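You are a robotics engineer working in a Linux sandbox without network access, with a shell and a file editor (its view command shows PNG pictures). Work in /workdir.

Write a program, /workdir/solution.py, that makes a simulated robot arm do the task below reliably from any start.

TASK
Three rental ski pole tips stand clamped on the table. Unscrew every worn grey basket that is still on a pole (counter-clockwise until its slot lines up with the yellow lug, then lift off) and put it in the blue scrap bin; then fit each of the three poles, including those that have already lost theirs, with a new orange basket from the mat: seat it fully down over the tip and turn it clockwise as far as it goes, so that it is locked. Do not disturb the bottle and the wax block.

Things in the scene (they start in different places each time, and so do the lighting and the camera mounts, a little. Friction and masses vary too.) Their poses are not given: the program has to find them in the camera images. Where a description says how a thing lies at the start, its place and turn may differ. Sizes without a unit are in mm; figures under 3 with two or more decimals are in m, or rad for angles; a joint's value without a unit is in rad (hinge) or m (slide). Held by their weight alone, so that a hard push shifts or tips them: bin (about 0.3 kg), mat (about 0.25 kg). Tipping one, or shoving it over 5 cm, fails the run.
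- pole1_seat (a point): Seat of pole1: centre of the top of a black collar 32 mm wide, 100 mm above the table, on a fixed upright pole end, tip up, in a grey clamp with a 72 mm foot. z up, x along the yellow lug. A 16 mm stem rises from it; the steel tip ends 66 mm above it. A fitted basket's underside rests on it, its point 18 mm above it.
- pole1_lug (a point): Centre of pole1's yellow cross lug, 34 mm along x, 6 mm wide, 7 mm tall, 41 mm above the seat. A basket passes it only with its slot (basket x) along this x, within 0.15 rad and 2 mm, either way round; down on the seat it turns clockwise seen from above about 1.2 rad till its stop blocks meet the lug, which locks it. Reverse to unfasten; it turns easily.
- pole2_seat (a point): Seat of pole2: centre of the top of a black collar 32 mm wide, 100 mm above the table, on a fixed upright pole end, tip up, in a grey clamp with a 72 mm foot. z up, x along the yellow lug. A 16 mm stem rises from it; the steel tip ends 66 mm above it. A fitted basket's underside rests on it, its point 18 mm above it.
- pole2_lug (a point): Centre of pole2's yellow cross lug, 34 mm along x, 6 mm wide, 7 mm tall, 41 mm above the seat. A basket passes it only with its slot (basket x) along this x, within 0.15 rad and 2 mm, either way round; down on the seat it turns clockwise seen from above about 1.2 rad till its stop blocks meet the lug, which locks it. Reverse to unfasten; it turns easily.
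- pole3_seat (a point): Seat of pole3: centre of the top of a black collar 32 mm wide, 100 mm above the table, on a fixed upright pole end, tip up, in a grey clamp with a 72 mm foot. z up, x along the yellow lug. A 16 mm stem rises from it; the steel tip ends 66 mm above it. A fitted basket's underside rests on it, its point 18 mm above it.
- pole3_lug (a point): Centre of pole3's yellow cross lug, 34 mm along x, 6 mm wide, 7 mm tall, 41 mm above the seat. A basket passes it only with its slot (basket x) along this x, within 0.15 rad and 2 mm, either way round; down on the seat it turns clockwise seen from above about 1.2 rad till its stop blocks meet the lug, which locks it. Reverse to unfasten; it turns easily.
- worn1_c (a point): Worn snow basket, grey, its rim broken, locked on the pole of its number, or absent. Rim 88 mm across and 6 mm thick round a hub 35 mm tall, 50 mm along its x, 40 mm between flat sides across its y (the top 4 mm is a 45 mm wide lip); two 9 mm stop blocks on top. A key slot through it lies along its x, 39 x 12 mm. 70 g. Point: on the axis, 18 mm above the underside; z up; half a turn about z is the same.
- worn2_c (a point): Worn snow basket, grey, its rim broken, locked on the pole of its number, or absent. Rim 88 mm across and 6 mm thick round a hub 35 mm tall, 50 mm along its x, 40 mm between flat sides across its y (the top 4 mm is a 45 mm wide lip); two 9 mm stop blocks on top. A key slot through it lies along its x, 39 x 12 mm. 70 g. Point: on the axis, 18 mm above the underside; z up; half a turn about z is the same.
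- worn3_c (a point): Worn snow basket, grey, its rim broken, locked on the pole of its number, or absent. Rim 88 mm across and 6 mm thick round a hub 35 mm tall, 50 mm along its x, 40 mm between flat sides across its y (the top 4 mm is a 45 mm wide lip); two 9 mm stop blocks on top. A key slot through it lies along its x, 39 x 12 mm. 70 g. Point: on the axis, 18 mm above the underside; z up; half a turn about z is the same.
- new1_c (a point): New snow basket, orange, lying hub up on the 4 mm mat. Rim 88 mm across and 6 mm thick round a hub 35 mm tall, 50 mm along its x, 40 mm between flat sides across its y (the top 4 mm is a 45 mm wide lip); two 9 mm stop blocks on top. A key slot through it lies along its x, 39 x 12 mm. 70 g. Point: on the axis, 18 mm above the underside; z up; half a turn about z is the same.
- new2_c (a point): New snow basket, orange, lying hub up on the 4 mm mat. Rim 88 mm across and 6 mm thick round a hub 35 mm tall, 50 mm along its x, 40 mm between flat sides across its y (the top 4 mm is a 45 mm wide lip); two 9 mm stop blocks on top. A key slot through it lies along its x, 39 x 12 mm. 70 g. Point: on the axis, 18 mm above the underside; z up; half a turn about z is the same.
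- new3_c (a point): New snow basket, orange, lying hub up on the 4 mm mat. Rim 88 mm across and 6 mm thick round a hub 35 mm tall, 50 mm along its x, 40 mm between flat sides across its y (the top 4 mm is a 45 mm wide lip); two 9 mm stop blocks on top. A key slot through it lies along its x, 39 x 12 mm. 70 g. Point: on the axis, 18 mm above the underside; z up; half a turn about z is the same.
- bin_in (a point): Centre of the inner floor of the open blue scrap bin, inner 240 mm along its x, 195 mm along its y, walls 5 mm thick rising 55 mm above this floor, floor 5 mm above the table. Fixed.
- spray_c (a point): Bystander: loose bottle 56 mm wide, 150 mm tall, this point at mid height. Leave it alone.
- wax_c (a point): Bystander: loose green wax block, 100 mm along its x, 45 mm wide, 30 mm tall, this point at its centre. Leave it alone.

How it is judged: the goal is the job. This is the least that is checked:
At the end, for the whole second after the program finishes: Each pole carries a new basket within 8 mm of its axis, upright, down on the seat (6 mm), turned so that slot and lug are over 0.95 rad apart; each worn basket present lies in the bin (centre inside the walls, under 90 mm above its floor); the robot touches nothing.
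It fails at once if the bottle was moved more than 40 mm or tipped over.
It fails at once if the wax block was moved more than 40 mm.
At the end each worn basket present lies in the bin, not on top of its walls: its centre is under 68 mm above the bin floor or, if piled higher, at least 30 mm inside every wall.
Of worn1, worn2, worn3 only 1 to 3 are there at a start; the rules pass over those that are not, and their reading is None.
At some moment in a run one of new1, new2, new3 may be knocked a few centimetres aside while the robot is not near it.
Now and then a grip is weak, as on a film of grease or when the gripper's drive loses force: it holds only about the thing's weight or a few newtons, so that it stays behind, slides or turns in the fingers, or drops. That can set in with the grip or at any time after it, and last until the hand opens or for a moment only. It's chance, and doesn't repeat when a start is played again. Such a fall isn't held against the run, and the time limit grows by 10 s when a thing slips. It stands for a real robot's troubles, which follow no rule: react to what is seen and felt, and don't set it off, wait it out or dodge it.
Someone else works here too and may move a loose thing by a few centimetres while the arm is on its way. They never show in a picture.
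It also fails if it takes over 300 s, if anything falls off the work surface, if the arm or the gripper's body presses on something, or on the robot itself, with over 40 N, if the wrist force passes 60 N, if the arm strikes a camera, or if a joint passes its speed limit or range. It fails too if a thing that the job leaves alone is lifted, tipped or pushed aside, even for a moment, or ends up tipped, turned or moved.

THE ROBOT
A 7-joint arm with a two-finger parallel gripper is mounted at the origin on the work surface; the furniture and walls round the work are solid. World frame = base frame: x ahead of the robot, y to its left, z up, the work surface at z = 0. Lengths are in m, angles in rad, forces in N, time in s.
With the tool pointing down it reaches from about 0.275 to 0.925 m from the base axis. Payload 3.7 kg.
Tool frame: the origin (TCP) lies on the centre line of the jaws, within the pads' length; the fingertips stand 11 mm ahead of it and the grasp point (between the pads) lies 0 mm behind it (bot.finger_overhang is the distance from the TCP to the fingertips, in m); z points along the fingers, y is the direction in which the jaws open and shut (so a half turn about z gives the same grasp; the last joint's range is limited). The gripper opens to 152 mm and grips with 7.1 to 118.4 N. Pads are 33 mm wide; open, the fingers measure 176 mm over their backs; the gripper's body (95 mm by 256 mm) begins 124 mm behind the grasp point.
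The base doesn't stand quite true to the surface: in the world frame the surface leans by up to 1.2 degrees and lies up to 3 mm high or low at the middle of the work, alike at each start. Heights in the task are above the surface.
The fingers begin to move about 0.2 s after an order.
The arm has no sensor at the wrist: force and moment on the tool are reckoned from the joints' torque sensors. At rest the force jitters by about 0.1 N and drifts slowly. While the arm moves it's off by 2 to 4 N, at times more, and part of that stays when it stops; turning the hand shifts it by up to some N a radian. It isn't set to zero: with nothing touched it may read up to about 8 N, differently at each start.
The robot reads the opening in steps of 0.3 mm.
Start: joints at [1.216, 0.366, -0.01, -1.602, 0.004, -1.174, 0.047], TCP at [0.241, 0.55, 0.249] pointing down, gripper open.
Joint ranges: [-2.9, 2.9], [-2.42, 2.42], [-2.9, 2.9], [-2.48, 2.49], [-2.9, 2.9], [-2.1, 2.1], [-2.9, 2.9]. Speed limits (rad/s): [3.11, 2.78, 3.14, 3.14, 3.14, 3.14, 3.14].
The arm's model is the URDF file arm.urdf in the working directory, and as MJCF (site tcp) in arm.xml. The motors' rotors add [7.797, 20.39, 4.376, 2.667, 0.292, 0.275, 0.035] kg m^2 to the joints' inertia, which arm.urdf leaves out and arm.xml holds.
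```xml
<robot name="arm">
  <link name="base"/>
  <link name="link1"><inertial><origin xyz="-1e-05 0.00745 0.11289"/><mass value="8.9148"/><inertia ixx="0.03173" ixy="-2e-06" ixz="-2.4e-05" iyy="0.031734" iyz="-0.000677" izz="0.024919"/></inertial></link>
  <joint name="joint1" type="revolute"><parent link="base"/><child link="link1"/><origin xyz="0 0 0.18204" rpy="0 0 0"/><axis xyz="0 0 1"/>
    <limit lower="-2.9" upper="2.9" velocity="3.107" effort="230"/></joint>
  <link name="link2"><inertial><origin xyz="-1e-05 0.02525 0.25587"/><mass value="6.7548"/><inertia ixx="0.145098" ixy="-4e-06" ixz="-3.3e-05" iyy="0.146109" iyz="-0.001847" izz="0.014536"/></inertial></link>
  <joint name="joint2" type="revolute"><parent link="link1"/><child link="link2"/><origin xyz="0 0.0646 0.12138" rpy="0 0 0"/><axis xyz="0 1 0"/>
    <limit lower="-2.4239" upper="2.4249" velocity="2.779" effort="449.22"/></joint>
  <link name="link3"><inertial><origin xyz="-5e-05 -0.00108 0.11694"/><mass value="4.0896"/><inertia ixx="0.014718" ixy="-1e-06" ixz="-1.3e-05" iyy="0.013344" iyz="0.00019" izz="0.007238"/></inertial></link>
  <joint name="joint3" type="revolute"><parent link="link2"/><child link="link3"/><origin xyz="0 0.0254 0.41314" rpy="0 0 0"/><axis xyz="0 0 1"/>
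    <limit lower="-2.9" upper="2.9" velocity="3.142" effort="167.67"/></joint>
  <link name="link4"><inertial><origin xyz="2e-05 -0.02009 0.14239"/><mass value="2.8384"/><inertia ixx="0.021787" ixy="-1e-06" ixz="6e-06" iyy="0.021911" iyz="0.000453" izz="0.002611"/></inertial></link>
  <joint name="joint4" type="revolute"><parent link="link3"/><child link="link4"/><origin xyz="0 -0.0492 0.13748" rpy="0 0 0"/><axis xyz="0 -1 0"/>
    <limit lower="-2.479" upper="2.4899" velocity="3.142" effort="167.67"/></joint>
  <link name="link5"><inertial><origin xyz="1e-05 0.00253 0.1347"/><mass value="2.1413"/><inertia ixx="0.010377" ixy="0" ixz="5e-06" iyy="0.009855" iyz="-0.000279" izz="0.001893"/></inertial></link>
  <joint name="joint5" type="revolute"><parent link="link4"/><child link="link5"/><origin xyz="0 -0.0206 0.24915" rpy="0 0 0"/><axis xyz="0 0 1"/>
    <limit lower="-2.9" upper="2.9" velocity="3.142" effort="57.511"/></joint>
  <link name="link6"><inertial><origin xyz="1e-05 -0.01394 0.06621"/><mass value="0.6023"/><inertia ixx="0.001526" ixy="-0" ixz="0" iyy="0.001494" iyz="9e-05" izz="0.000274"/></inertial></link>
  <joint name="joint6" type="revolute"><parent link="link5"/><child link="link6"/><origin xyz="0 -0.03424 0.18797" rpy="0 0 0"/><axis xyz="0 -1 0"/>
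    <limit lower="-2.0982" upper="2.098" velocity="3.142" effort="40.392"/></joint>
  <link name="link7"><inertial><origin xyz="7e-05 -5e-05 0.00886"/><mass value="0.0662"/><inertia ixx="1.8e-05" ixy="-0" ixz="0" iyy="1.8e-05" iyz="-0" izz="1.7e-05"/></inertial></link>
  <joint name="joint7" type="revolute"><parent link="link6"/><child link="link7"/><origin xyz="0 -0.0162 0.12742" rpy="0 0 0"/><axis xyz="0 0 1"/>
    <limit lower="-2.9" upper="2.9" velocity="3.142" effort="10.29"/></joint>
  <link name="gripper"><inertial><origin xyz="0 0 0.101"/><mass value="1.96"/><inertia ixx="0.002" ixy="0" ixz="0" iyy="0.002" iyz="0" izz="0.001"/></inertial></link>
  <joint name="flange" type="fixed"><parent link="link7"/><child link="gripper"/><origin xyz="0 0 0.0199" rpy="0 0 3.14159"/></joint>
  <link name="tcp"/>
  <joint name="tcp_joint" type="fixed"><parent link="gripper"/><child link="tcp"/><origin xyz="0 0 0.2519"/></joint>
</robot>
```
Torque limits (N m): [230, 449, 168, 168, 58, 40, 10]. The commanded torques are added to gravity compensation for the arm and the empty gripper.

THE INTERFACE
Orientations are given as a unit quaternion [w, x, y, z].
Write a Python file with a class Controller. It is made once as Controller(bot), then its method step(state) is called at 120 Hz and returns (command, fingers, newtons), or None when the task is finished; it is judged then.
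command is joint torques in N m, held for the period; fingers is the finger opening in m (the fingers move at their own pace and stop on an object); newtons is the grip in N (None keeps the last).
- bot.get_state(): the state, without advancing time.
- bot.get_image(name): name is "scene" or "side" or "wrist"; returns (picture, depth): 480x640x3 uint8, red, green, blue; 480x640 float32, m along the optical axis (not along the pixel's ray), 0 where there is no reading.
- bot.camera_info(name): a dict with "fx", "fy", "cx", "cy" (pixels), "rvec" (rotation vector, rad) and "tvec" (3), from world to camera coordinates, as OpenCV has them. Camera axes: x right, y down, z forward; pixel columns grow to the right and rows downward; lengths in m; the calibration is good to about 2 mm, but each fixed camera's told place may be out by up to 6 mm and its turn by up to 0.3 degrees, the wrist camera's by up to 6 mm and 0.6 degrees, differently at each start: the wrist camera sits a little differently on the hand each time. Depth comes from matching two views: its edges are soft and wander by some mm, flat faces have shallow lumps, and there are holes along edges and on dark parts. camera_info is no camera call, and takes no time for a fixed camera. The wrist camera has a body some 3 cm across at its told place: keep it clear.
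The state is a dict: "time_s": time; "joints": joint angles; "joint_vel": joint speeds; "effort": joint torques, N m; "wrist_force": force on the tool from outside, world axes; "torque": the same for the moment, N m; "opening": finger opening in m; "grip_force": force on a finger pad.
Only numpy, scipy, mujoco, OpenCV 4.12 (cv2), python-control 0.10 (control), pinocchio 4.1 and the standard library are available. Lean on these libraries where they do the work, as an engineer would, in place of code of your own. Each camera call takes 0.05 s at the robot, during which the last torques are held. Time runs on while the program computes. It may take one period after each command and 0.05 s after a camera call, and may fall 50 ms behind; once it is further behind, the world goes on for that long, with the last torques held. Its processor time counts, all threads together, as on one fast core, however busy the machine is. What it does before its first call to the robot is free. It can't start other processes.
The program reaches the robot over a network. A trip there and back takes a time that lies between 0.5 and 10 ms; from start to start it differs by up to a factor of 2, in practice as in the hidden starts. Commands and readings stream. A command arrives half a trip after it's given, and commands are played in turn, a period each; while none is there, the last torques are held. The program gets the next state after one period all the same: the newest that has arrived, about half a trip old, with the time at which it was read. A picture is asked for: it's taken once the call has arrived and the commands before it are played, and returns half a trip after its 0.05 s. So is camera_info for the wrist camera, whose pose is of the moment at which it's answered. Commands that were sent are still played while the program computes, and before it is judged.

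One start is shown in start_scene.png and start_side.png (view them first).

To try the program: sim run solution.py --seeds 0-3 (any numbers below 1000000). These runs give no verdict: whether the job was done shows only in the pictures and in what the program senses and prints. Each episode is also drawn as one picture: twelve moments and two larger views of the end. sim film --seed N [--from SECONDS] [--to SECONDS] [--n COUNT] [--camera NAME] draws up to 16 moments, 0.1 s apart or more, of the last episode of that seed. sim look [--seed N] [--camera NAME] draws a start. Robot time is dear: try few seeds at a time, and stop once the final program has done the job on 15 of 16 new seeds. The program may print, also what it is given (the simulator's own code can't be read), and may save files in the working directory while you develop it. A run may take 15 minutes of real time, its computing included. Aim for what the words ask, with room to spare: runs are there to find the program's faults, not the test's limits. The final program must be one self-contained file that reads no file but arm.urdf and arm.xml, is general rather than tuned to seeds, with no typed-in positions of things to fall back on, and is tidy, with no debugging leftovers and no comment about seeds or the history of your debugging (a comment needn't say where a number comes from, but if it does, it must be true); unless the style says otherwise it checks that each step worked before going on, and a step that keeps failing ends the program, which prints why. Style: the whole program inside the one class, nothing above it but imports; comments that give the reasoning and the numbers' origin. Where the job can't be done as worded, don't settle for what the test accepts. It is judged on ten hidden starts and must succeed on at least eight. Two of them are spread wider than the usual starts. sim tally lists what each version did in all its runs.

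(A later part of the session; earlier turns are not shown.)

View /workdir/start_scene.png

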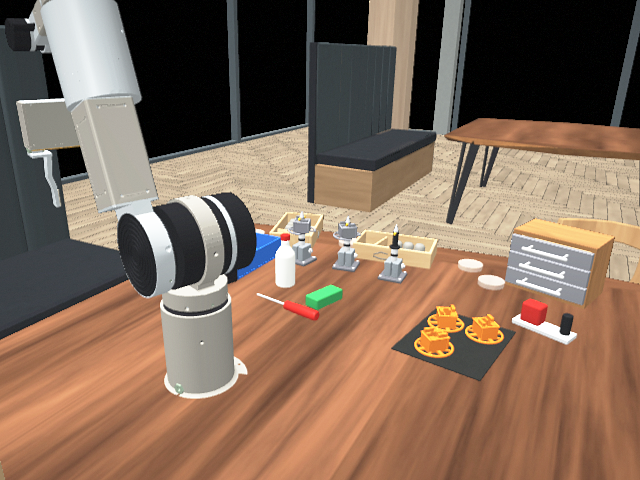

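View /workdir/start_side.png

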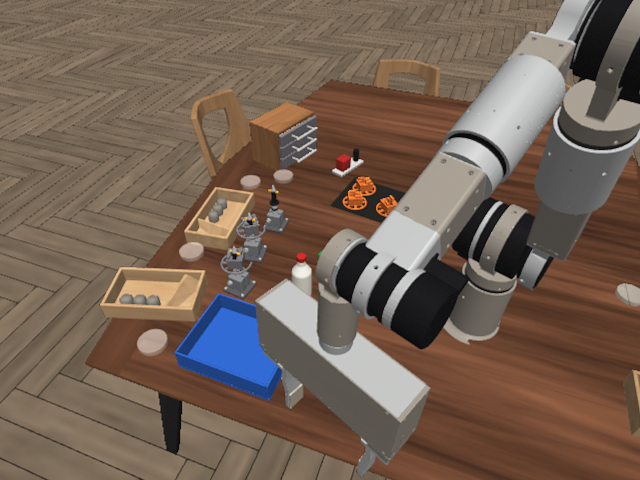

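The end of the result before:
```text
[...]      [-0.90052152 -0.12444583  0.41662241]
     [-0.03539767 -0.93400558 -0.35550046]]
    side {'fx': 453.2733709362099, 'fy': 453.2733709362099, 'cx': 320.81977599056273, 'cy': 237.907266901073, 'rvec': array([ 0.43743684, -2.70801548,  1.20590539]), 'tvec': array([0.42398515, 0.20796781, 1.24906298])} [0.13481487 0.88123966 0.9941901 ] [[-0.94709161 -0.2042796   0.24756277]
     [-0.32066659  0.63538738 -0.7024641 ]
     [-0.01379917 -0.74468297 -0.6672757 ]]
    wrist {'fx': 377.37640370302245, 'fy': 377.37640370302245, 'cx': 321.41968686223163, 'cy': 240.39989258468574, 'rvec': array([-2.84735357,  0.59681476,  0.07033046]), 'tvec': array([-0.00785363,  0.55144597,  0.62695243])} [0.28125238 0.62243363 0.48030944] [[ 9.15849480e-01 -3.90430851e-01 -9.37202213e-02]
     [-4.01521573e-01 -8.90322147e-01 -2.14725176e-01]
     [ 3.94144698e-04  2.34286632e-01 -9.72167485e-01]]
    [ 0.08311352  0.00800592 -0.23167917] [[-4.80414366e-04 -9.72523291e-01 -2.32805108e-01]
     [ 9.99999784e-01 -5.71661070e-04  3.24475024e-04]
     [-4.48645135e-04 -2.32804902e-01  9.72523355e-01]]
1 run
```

```bash
cd /workdir; cat > dev/base.py <<'E'
import numpy as np, mujoco, cv2, pickle
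from scipy.spatial.transform import Rotation as Rot
class Controller:
    DT=1/120
    def __init__(s,bot):
        s.bot=bot
        s.m=mujoco.MjModel.from_xml_path('arm.xml'); s.m.opt.gravity[:]=0; s.d=mujoco.MjData(s.m); s.k=mujoco.MjData(s.m)
        s.st=bot.get_state(); s.qr=s.st['joints'].copy(); s.vr=np.zeros(7); s.ar=np.zeros(7); s.I=np.zeros(7)
        s.fing=0.152; s.newt=40; s.log=[]; s.pics=[]
        s.gen=s.main()
    def fk(s,q):
        s.k.qpos[:]=q; mujoco.mj_kinematics(s.m,s.k); mujoco.mj_comPos(s.m,s.k)
        J=np.zeros((6,7)); mujoco.mj_jacSite(s.m,s.k,J[:3],J[3:],0)
        return s.k.site_xpos[0].copy(), s.k.site_xmat[0].reshape(3,3).copy(), J
    def down(s,yaw):
        c,n=np.cos(yaw),np.sin(yaw); return np.array([[c,n,0],[n,-c,0],[0,0,-1.]])
    def ik(s,p,R,q,n=2):
        q=q.copy(); idx=[0,1,3,4,5,6]
        for _ in range(n):
            p0,R0,J=s.fk(q); e=np.r_[p-p0,cv2.Rodrigues(R@R0.T)[0].ravel()]
            q[idx]+=np.linalg.solve(J[:,idx],e)
        return q
    def step(s,st):
        s.st=st
        try: next(s.gen)
        except StopIteration:
            pickle.dump((s.log,s.pics),open('dev/d_%d.pkl'%int(1000*s.bot.camera_info('scene')['cx']),'wb')); return None
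        d=s.d; d.qpos[:]=st['joints']; d.qvel[:]=s.vr; mujoco.mj_forward(s.m,d)
        M=np.zeros((7,7)); mujoco.mj_fullM(s.m,d,M) if not hasattr(d,'qM') else mujoco.mj_fullM(s.m,M,d.qM)
        w=25; e=s.qr-st['joints']; s.I+=e*s.DT*4
        tau=M@(s.ar+w*w*(e+s.I)+2*0.8*w*(s.vr-st['joint_vel']))+d.qfrc_bias
        s.log.append(np.r_[st['time_s'],st['joints'],st['joint_vel'],s.qr,s.vr,tau,st['effort'],st['wrist_force'],st['torque'],st['opening'],st['grip_force'],M@s.ar+d.qfrc_bias])
        return tau,s.fing,s.newt
    def move(s,p,yaw,T):
        p0,R0,_=s.fk(s.qr); y0=np.arctan2(R0[1,0],R0[0,0]); y0+=2*np.pi*np.round((s.qr[0]-s.qr[6]-y0)/2/np.pi)
        a=np.array([np.hypot(*p0[:2]),np.arctan2(p0[1],p0[0]),p0[2],y0]); b=np.array([np.hypot(*p[:2]),np.arctan2(p[1],p[0]),p[2],yaw])
        n=int(T/s.DT)
        for i in range(1,n+3):
            u=min(i/n,1); u=u**3*(10-15*u+6*u*u); c=a+(b-a)*u
            q=s.ik(np.array([c[0]*np.cos(c[1]),c[0]*np.sin(c[1]),c[2]]),s.down(c[3]),s.qr)
            v=(q-s.qr)/s.DT; s.ar=(v-s.vr)/s.DT*(i>2); s.vr=v*(i>1); s.qr=q
            yield
        s.ar*=0; s.vr*=0
    def wait(s,T):
        for _ in range(int(T/s.DT)): yield
    def snap(s,n='wrist'):
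        im,dp=s.bot.get_image(n); c=s.bot.camera_info(n); s.pics.append((n,im,dp,c,s.st['joints'].copy()))
    def main(s):
        yield from s.wait(0.2)
        s.snap('scene'); s.snap('side')
        for az in [0.8,0.4,0,-0.4,-0.8]:
            yield from s.move(np.array([0.45*np.cos(az),0.45*np.sin(az),0.40]),az,1.5)
            yield from s.wait(0.5); s.snap()
        s.snap('side'); s.snap('scene')
        for yaw in [0,1.5,-1.5]:
            yield from s.move(np.array([0.55,0,0.24]),yaw,2.5)
            yield from s.wait(0.5); s.snap()
        s.fing=0.04
        yield from s.wait(2); s.snap()
        yield from s.move(np.array([0.55,0,0.21]),-1.5,2.5)
        yield from s.move(np.array([0.55,0.01,0.21]),-1.5,2.5)
        yield from s.move(np.array([0.55,0.01,0.21]),-0.3,2.5)
        yield from s.wait(1)
E
sim run dev/base.py --seeds 0; ls dev pics
```

```text
seed 0: stopped at 0.00 s: the program stopped with an error, or used up its computing time (0.0 s)
  peaks (forces smoothed over 0.04 s; joint_speed as a share of its limit): {'wrist_N': 0.0, 'joint_speed': 0.0}
  printed:
    Traceback (most recent call last):
      File "/workdir/dev/base.py", line 29, in step
        M=np.zeros((7,7)); mujoco.mj_fullM(s.m,d,M) if not hasattr(d,'qM') else mujoco.mj_fullM(s.m,M,d.qM)
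                                                                                ~~~~~~~~~~~~~~~^^^^^^^^^^^^
    TypeError: mj_fullM(): incompatible function arguments. The following argument types are supported:
        1. (m: mujoco._structs.MjModel, d: mujoco._structs.MjData, dst: typing.Annotated[numpy.typing.NDArray[numpy.float64], "[m, n]", "flags.writeable", "flags.c_contiguous"]) -> None
    
    Invoked with: <mujoco._structs.MjModel object at 0x7ff9917c1530>, array([[0., 0., 0., 0., 0., 0., 0.],
           [0., 0., 0., 0., 0., 0., 0.],
           [0., 0., 0., 0., 0., 0., 0.],
           [0., 0., 0., 0., 0., 0., 0.],
           [0., 0., 0., 0., 0., 0., 0.],
           [0., 0., 0., 0., 0., 0., 0.],
           [0., 0., 0., 0., 0., 0., 0.]]), array([ 1.00878430e+01,  2.50344361e+01, -3.54197484e-01,  5.53897001e+00,
            3.06727730e-01,  1.42501669e+00,  3.88657836e+00,  6.67739316e-02,
           -8.96776411e-01,  2.14479531e-02,  4.09740788e-01, -6.43967893e-02,
            2.57313184e-01,  6.36040227e-02,  2.93242046e-01,  4.03240956e-01,
           -1.04479930e-02,  2.18882226e-01,  5.92708055e-02,  5.67968965e-02,
            1.50189597e-02,  3.57170005e-02, -4.21046880e-07,  3.93983401e-04,
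           -4.71379565e-06, -9.47899663e-04, -4.90315236e-07, -1.01421926e-03])
1 run
dev:
base.py
p0.py

pics:
look_1.png
look_2.png
look_3.png
look_4.png
```

```bash
cd /workdir; sed -i 's/mujoco.mj_fullM(s.m,d,M) if.*/mujoco.mj_fullM(s.m,d,M)/' dev/base.py; sim run dev/base.py --seeds 0; ls dev pics; python -c "import matplotlib"
```

```text
seed 0: ran (32.01 s)
  peaks (forces smoothed over 0.04 s; joint_speed as a share of its limit): {'wrist_N': 2.11, 'joint_speed': 0.72}
seed 0 drawn, picture: /workdir/pics/film_3_0.png
1 run
dev:
base.py
d_316632.pkl
p0.py

pics:
film_3_0.png
look_1.png
look_2.png
look_3.png
look_4.png
```

```bash
cd /workdir; cat > dev/v.py <<'E'
import pickle,numpy as np,cv2,sys
import matplotlib; matplotlib.use('Agg'); import matplotlib.pyplot as P
log,pics=pickle.load(open(sys.argv[1],'rb')); L=np.array(log); t=L[:,0]
f,a=P.subplots(7,3,figsize=(20,16))
for j in range(7):
    a[j,0].plot(t,(L[:,15+j]-L[:,1+j])*1e3); a[j,1].plot(L[:,8+j],L[:,29+j]-L[:,51+j],'.',ms=2)
for j in range(6): a[j,2].plot(t,L[:,43+j])
a[6,2].plot(t,L[:,49]); P.tight_layout(); P.savefig('dev/a.png')
w=[p for p in pics if p[0]=='wrist']
cv2.imwrite('dev/b.png',np.vstack([np.hstack([p[1][...,::-1] for p in w[i:i+3]]) for i in (0,3,6)]))
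print(np.diff(t)[:40])
E
python dev/v.py dev/d_316632.pkl
```

View /workdir/dev/a.png

View /workdir/dev/b.png

```text
[0.0083 0.0084 0.0083 0.0083 0.0084 0.0083 0.0083 0.0084 0.0083 0.0083
 0.0084 0.0083 0.0083 0.0084 0.0083 0.0083 0.0084 0.0083 0.0083 0.0084
 0.0083 0.0083 0.0084 0.0083 0.125  0.0083 0.0084 0.0083 0.0083 0.0084
 0.0083 0.0083 0.0084 0.0083 0.0083 0.0084 0.0083 0.0083 0.0084 0.0083]
```

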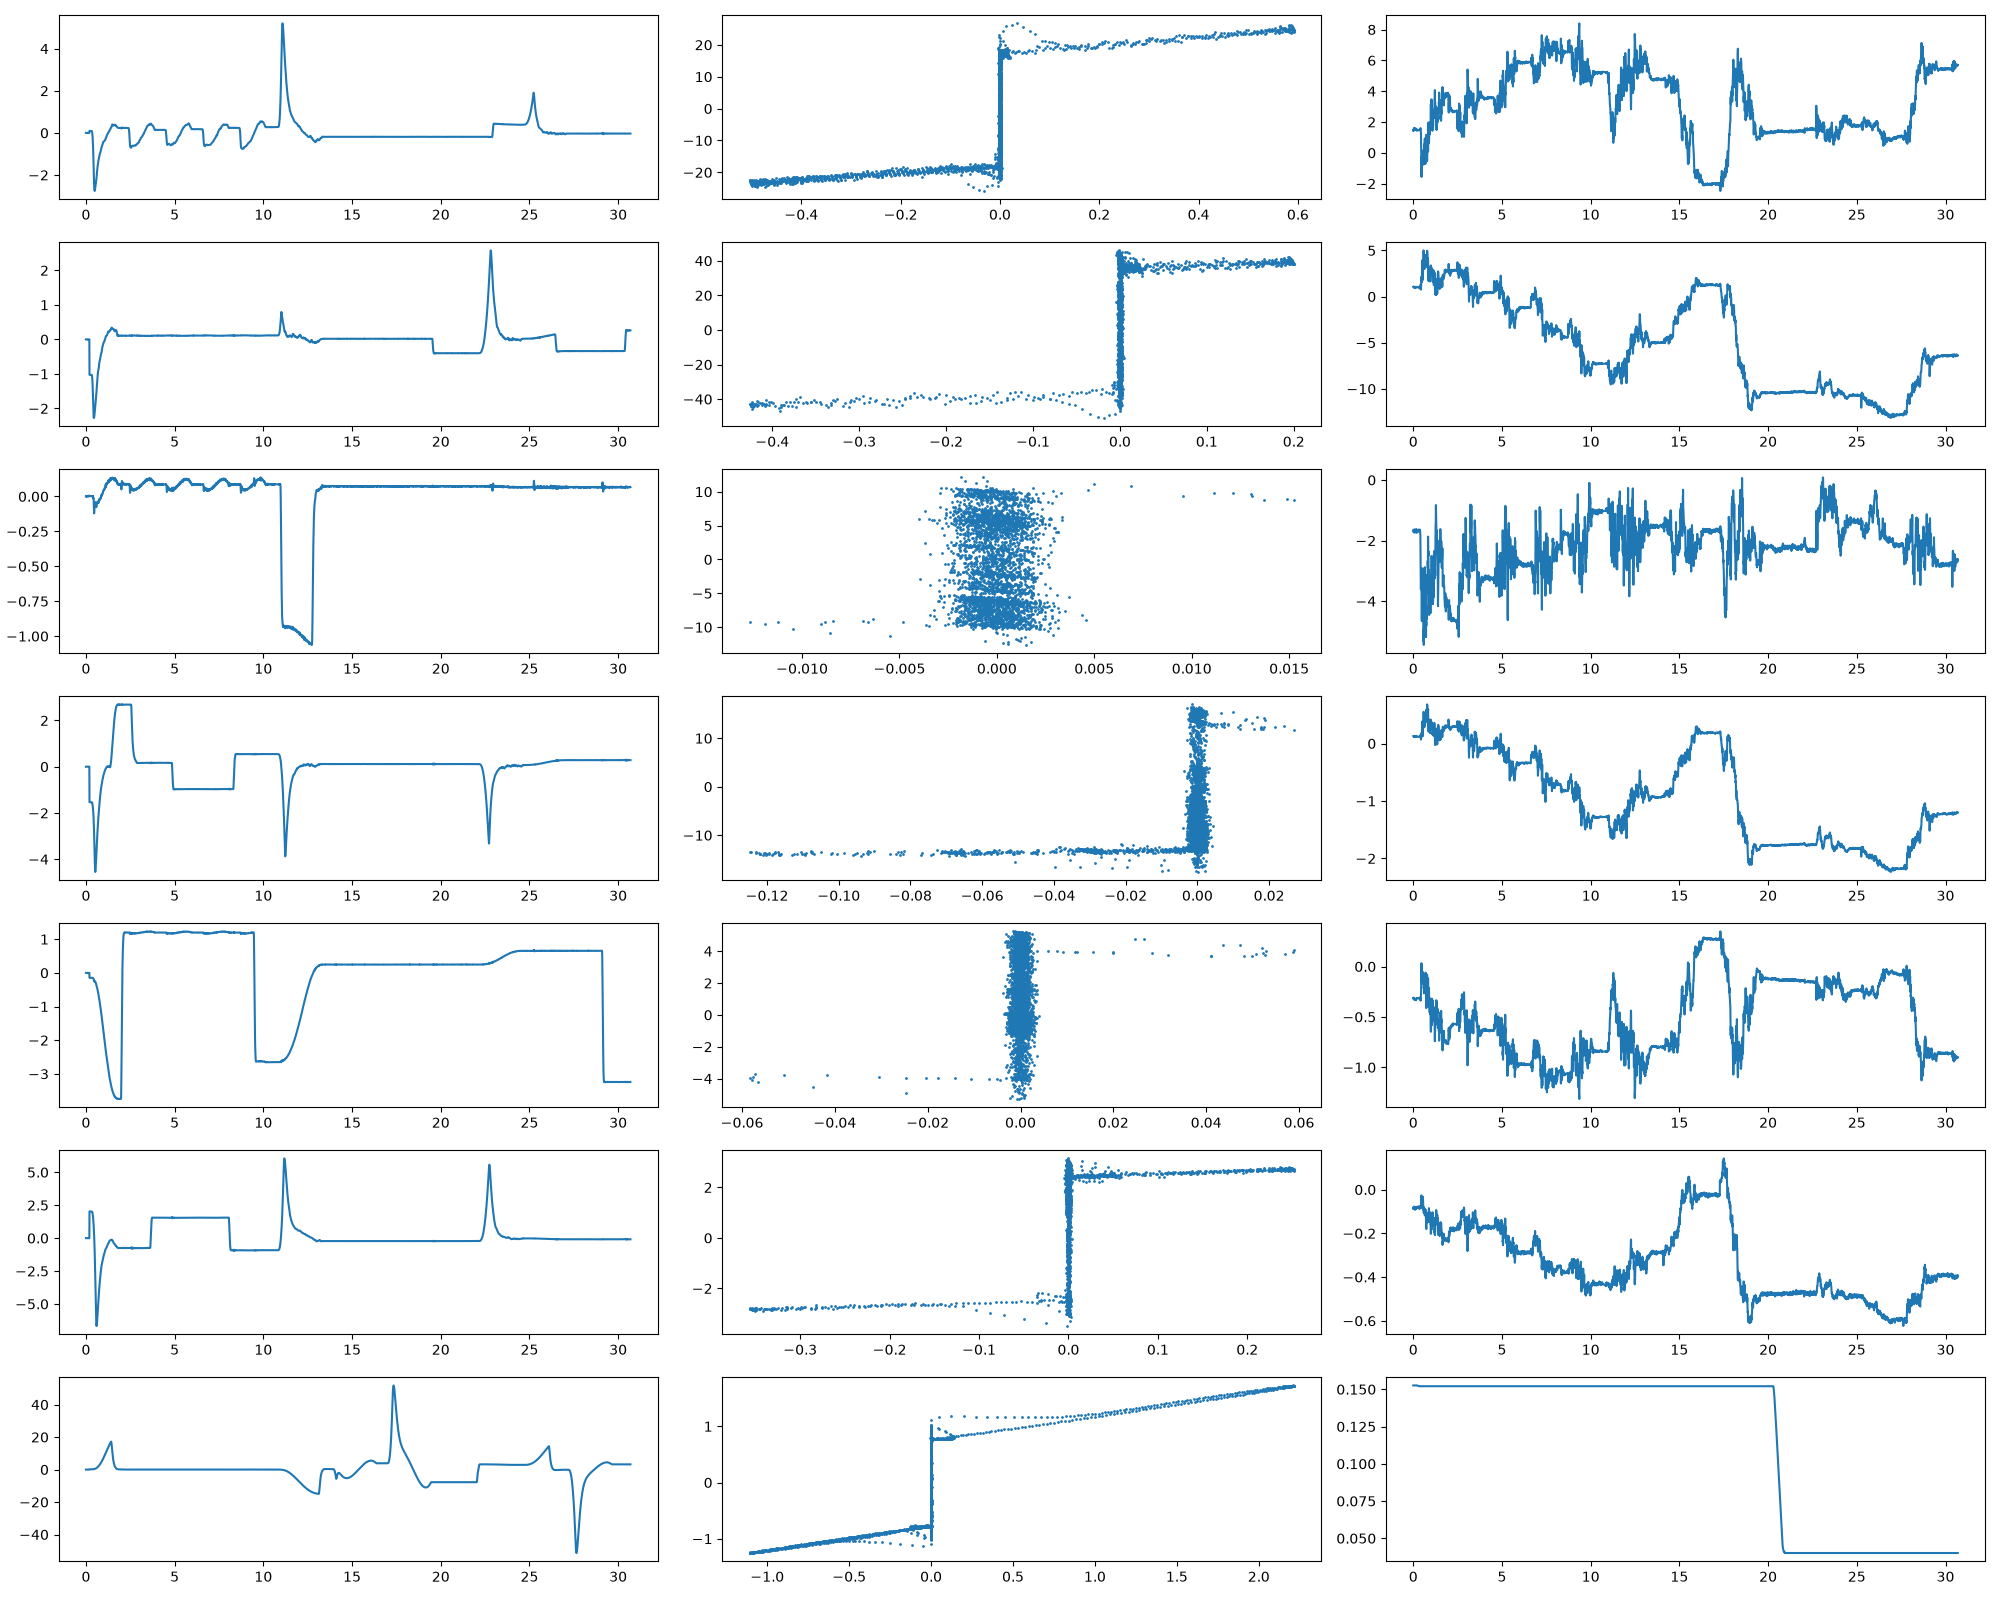

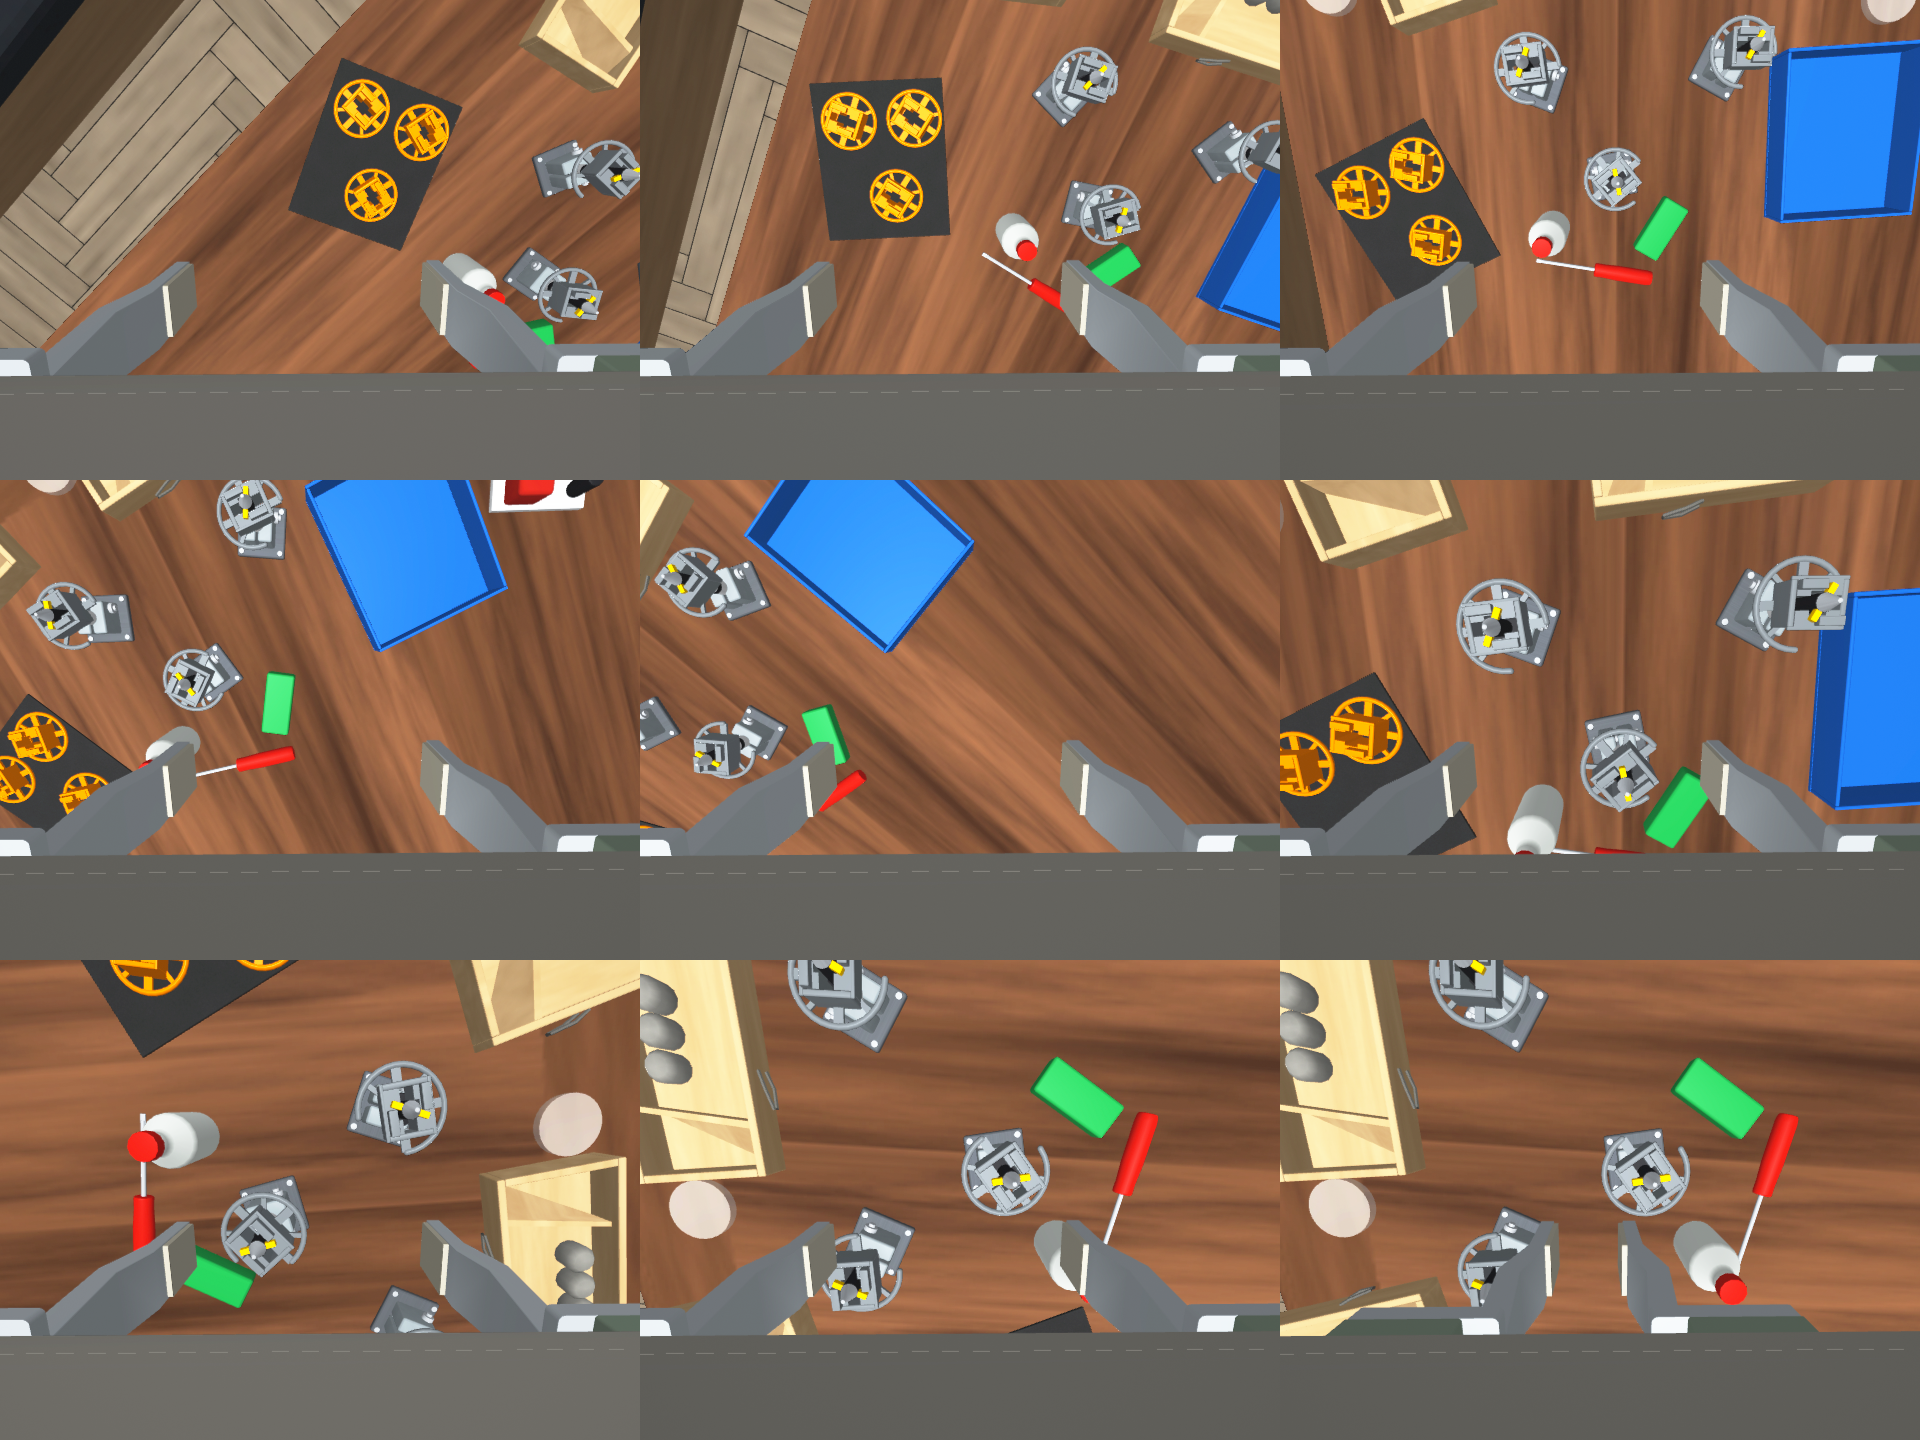

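```bash
cd /workdir; cat > dev/v2.py <<'E'
import pickle,numpy as np,cv2,sys
import matplotlib; matplotlib.use('Agg'); import matplotlib.pyplot as P
log,pics=pickle.load(open(sys.argv[1],'rb')); L=np.array(log); t=L[:,0]
w=[p for p in pics if p[0]=='wrist']
def cloud(p):
    c=p[3]; R=cv2.Rodrigues(np.array(c['rvec']))[0]; v,u=np.mgrid[:480,:640]; d=p[2]
    X=np.dstack([(u-c['cx'])/c['fx']*d,(v-c['cy'])/c['fy']*d,d]); return (X-c['tvec'])@R
f,a=P.subplots(3,4,figsize=(20,15))
for k,(i,u,v) in enumerate([(7,367,212),(5,218,147),(1,272,117),(5,88,250)]):
    p=w[i]; a[0,k].imshow(p[1][v-55:v+55,u-55:u+55]); Z=cloud(p)[...,2]; Z[p[2]==0]=np.nan
    P.colorbar(a[1,k].imshow(Z[v-55:v+55,u-55:u+55],vmin=-0.01,vmax=.17 if k<2 else .05,cmap='turbo'))
    Z=cloud(w[k*2])[...,2]; Z[w[k*2][2]==0]=np.nan;P.colorbar(a[2,k].imshow(Z,vmin=-.015,vmax=.015,cmap='turbo'))
    hsv=cv2.cvtColor(p[1],cv2.COLOR_RGB2HSV)
P.tight_layout(); P.savefig('dev/a.png')
f,a=P.subplots(7,1,figsize=(16,14))
import mujoco
m=mujoco.MjModel.from_xml_path('arm.xml'); d=mujoco.MjData(m); G=[]
for r in L: d.qpos[:]=r[1:8]; mujoco.mj_forward(m,d); G.append(d.qfrc_bias.copy())
G=np.array(G)
for j in range(7): a[j].plot(t,L[:,29+j]); a[j].plot(t,L[:,36+j]-G[:,j])
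P.tight_layout(); P.savefig('dev/b.png')
print(L[:20,1:8].std(0),L[:20,8:15].std(0),L[:20,36:43].std(0))
for p in w:
    d.qpos[:]=p[4]; mujoco.mj_forward(m,d); c=p[3]; Rc=cv2.Rodrigues(np.array(c['rvec']))[0].T; pc=-Rc@np.array(c['tvec']); R=d.site_xmat[0].reshape(3,3)
    print(R.T@(pc-d.site_xpos[0]), cv2.Rodrigues(R.T@Rc)[0].ravel(),c['fx'],c['cx'],c['cy'])
E
python dev/v2.py dev/d_316632.pkl
```

View /workdir/dev/a.png

View /workdir/dev/b.png

```text
[1.50739113e-06 1.48950330e-06 1.39674737e-06 1.31352683e-06
 1.36149680e-06 1.25556997e-06 1.47493495e-06] [0.00137448 0.00102482 0.00100267 0.00110944 0.00131717 0.00123821
 0.0009616 ] [0.53596261 0.79895675 0.23491548 0.17966684 0.03151687 0.02512398
 0.00965885]
[ 0.0831129   0.00800709 -0.23168251] [-0.184778   -0.18416467  1.56344695] 377.37640370302245 321.41968686223163 240.39989258468574
[ 0.08311304  0.00800389 -0.2316802 ] [-0.18477877 -0.18417058  1.56344198] 377.37640370302245 321.41968686223163 240.39989258468574
[ 0.08311273  0.00800596 -0.23167919] [-0.18478238 -0.18417177  1.56344587] 377.37640370302245 321.41968686223163 240.39989258468574
[ 0.08311338  0.00800669 -0.23167817] [-0.18478487 -0.18417392  1.5634476 ] 377.37640370302245 321.41968686223163 240.39989258468574
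[ 0.08311294  0.00800633 -0.23167929] [-0.18478391 -0.18417117  1.56344488] 377.37640370302245 321.41968686223163 240.39989258468574
[ 0.08311312  0.00800569 -0.23167921] [-0.18478277 -0.18417051  1.56344436] 377.37640370302245 321.41968686223163 240.39989258468574
[ 0.08311356  0.00800571 -0.23167905] [-0.18478275 -0.18417127  1.56344441] 377.37640370302245 321.41968686223163 240.39989258468574
[ 0.08311448  0.0080067  -0.23167934] [-0.18478197 -0.18416792  1.56344655] 377.37640370302245 321.41968686223163 240.39989258468574
[ 0.08314976  0.00763706 -0.23168022] [-0.1850778  -0.18364661  1.55902008] 377.37640370302245 321.41968686223163 240.39989258468574
```

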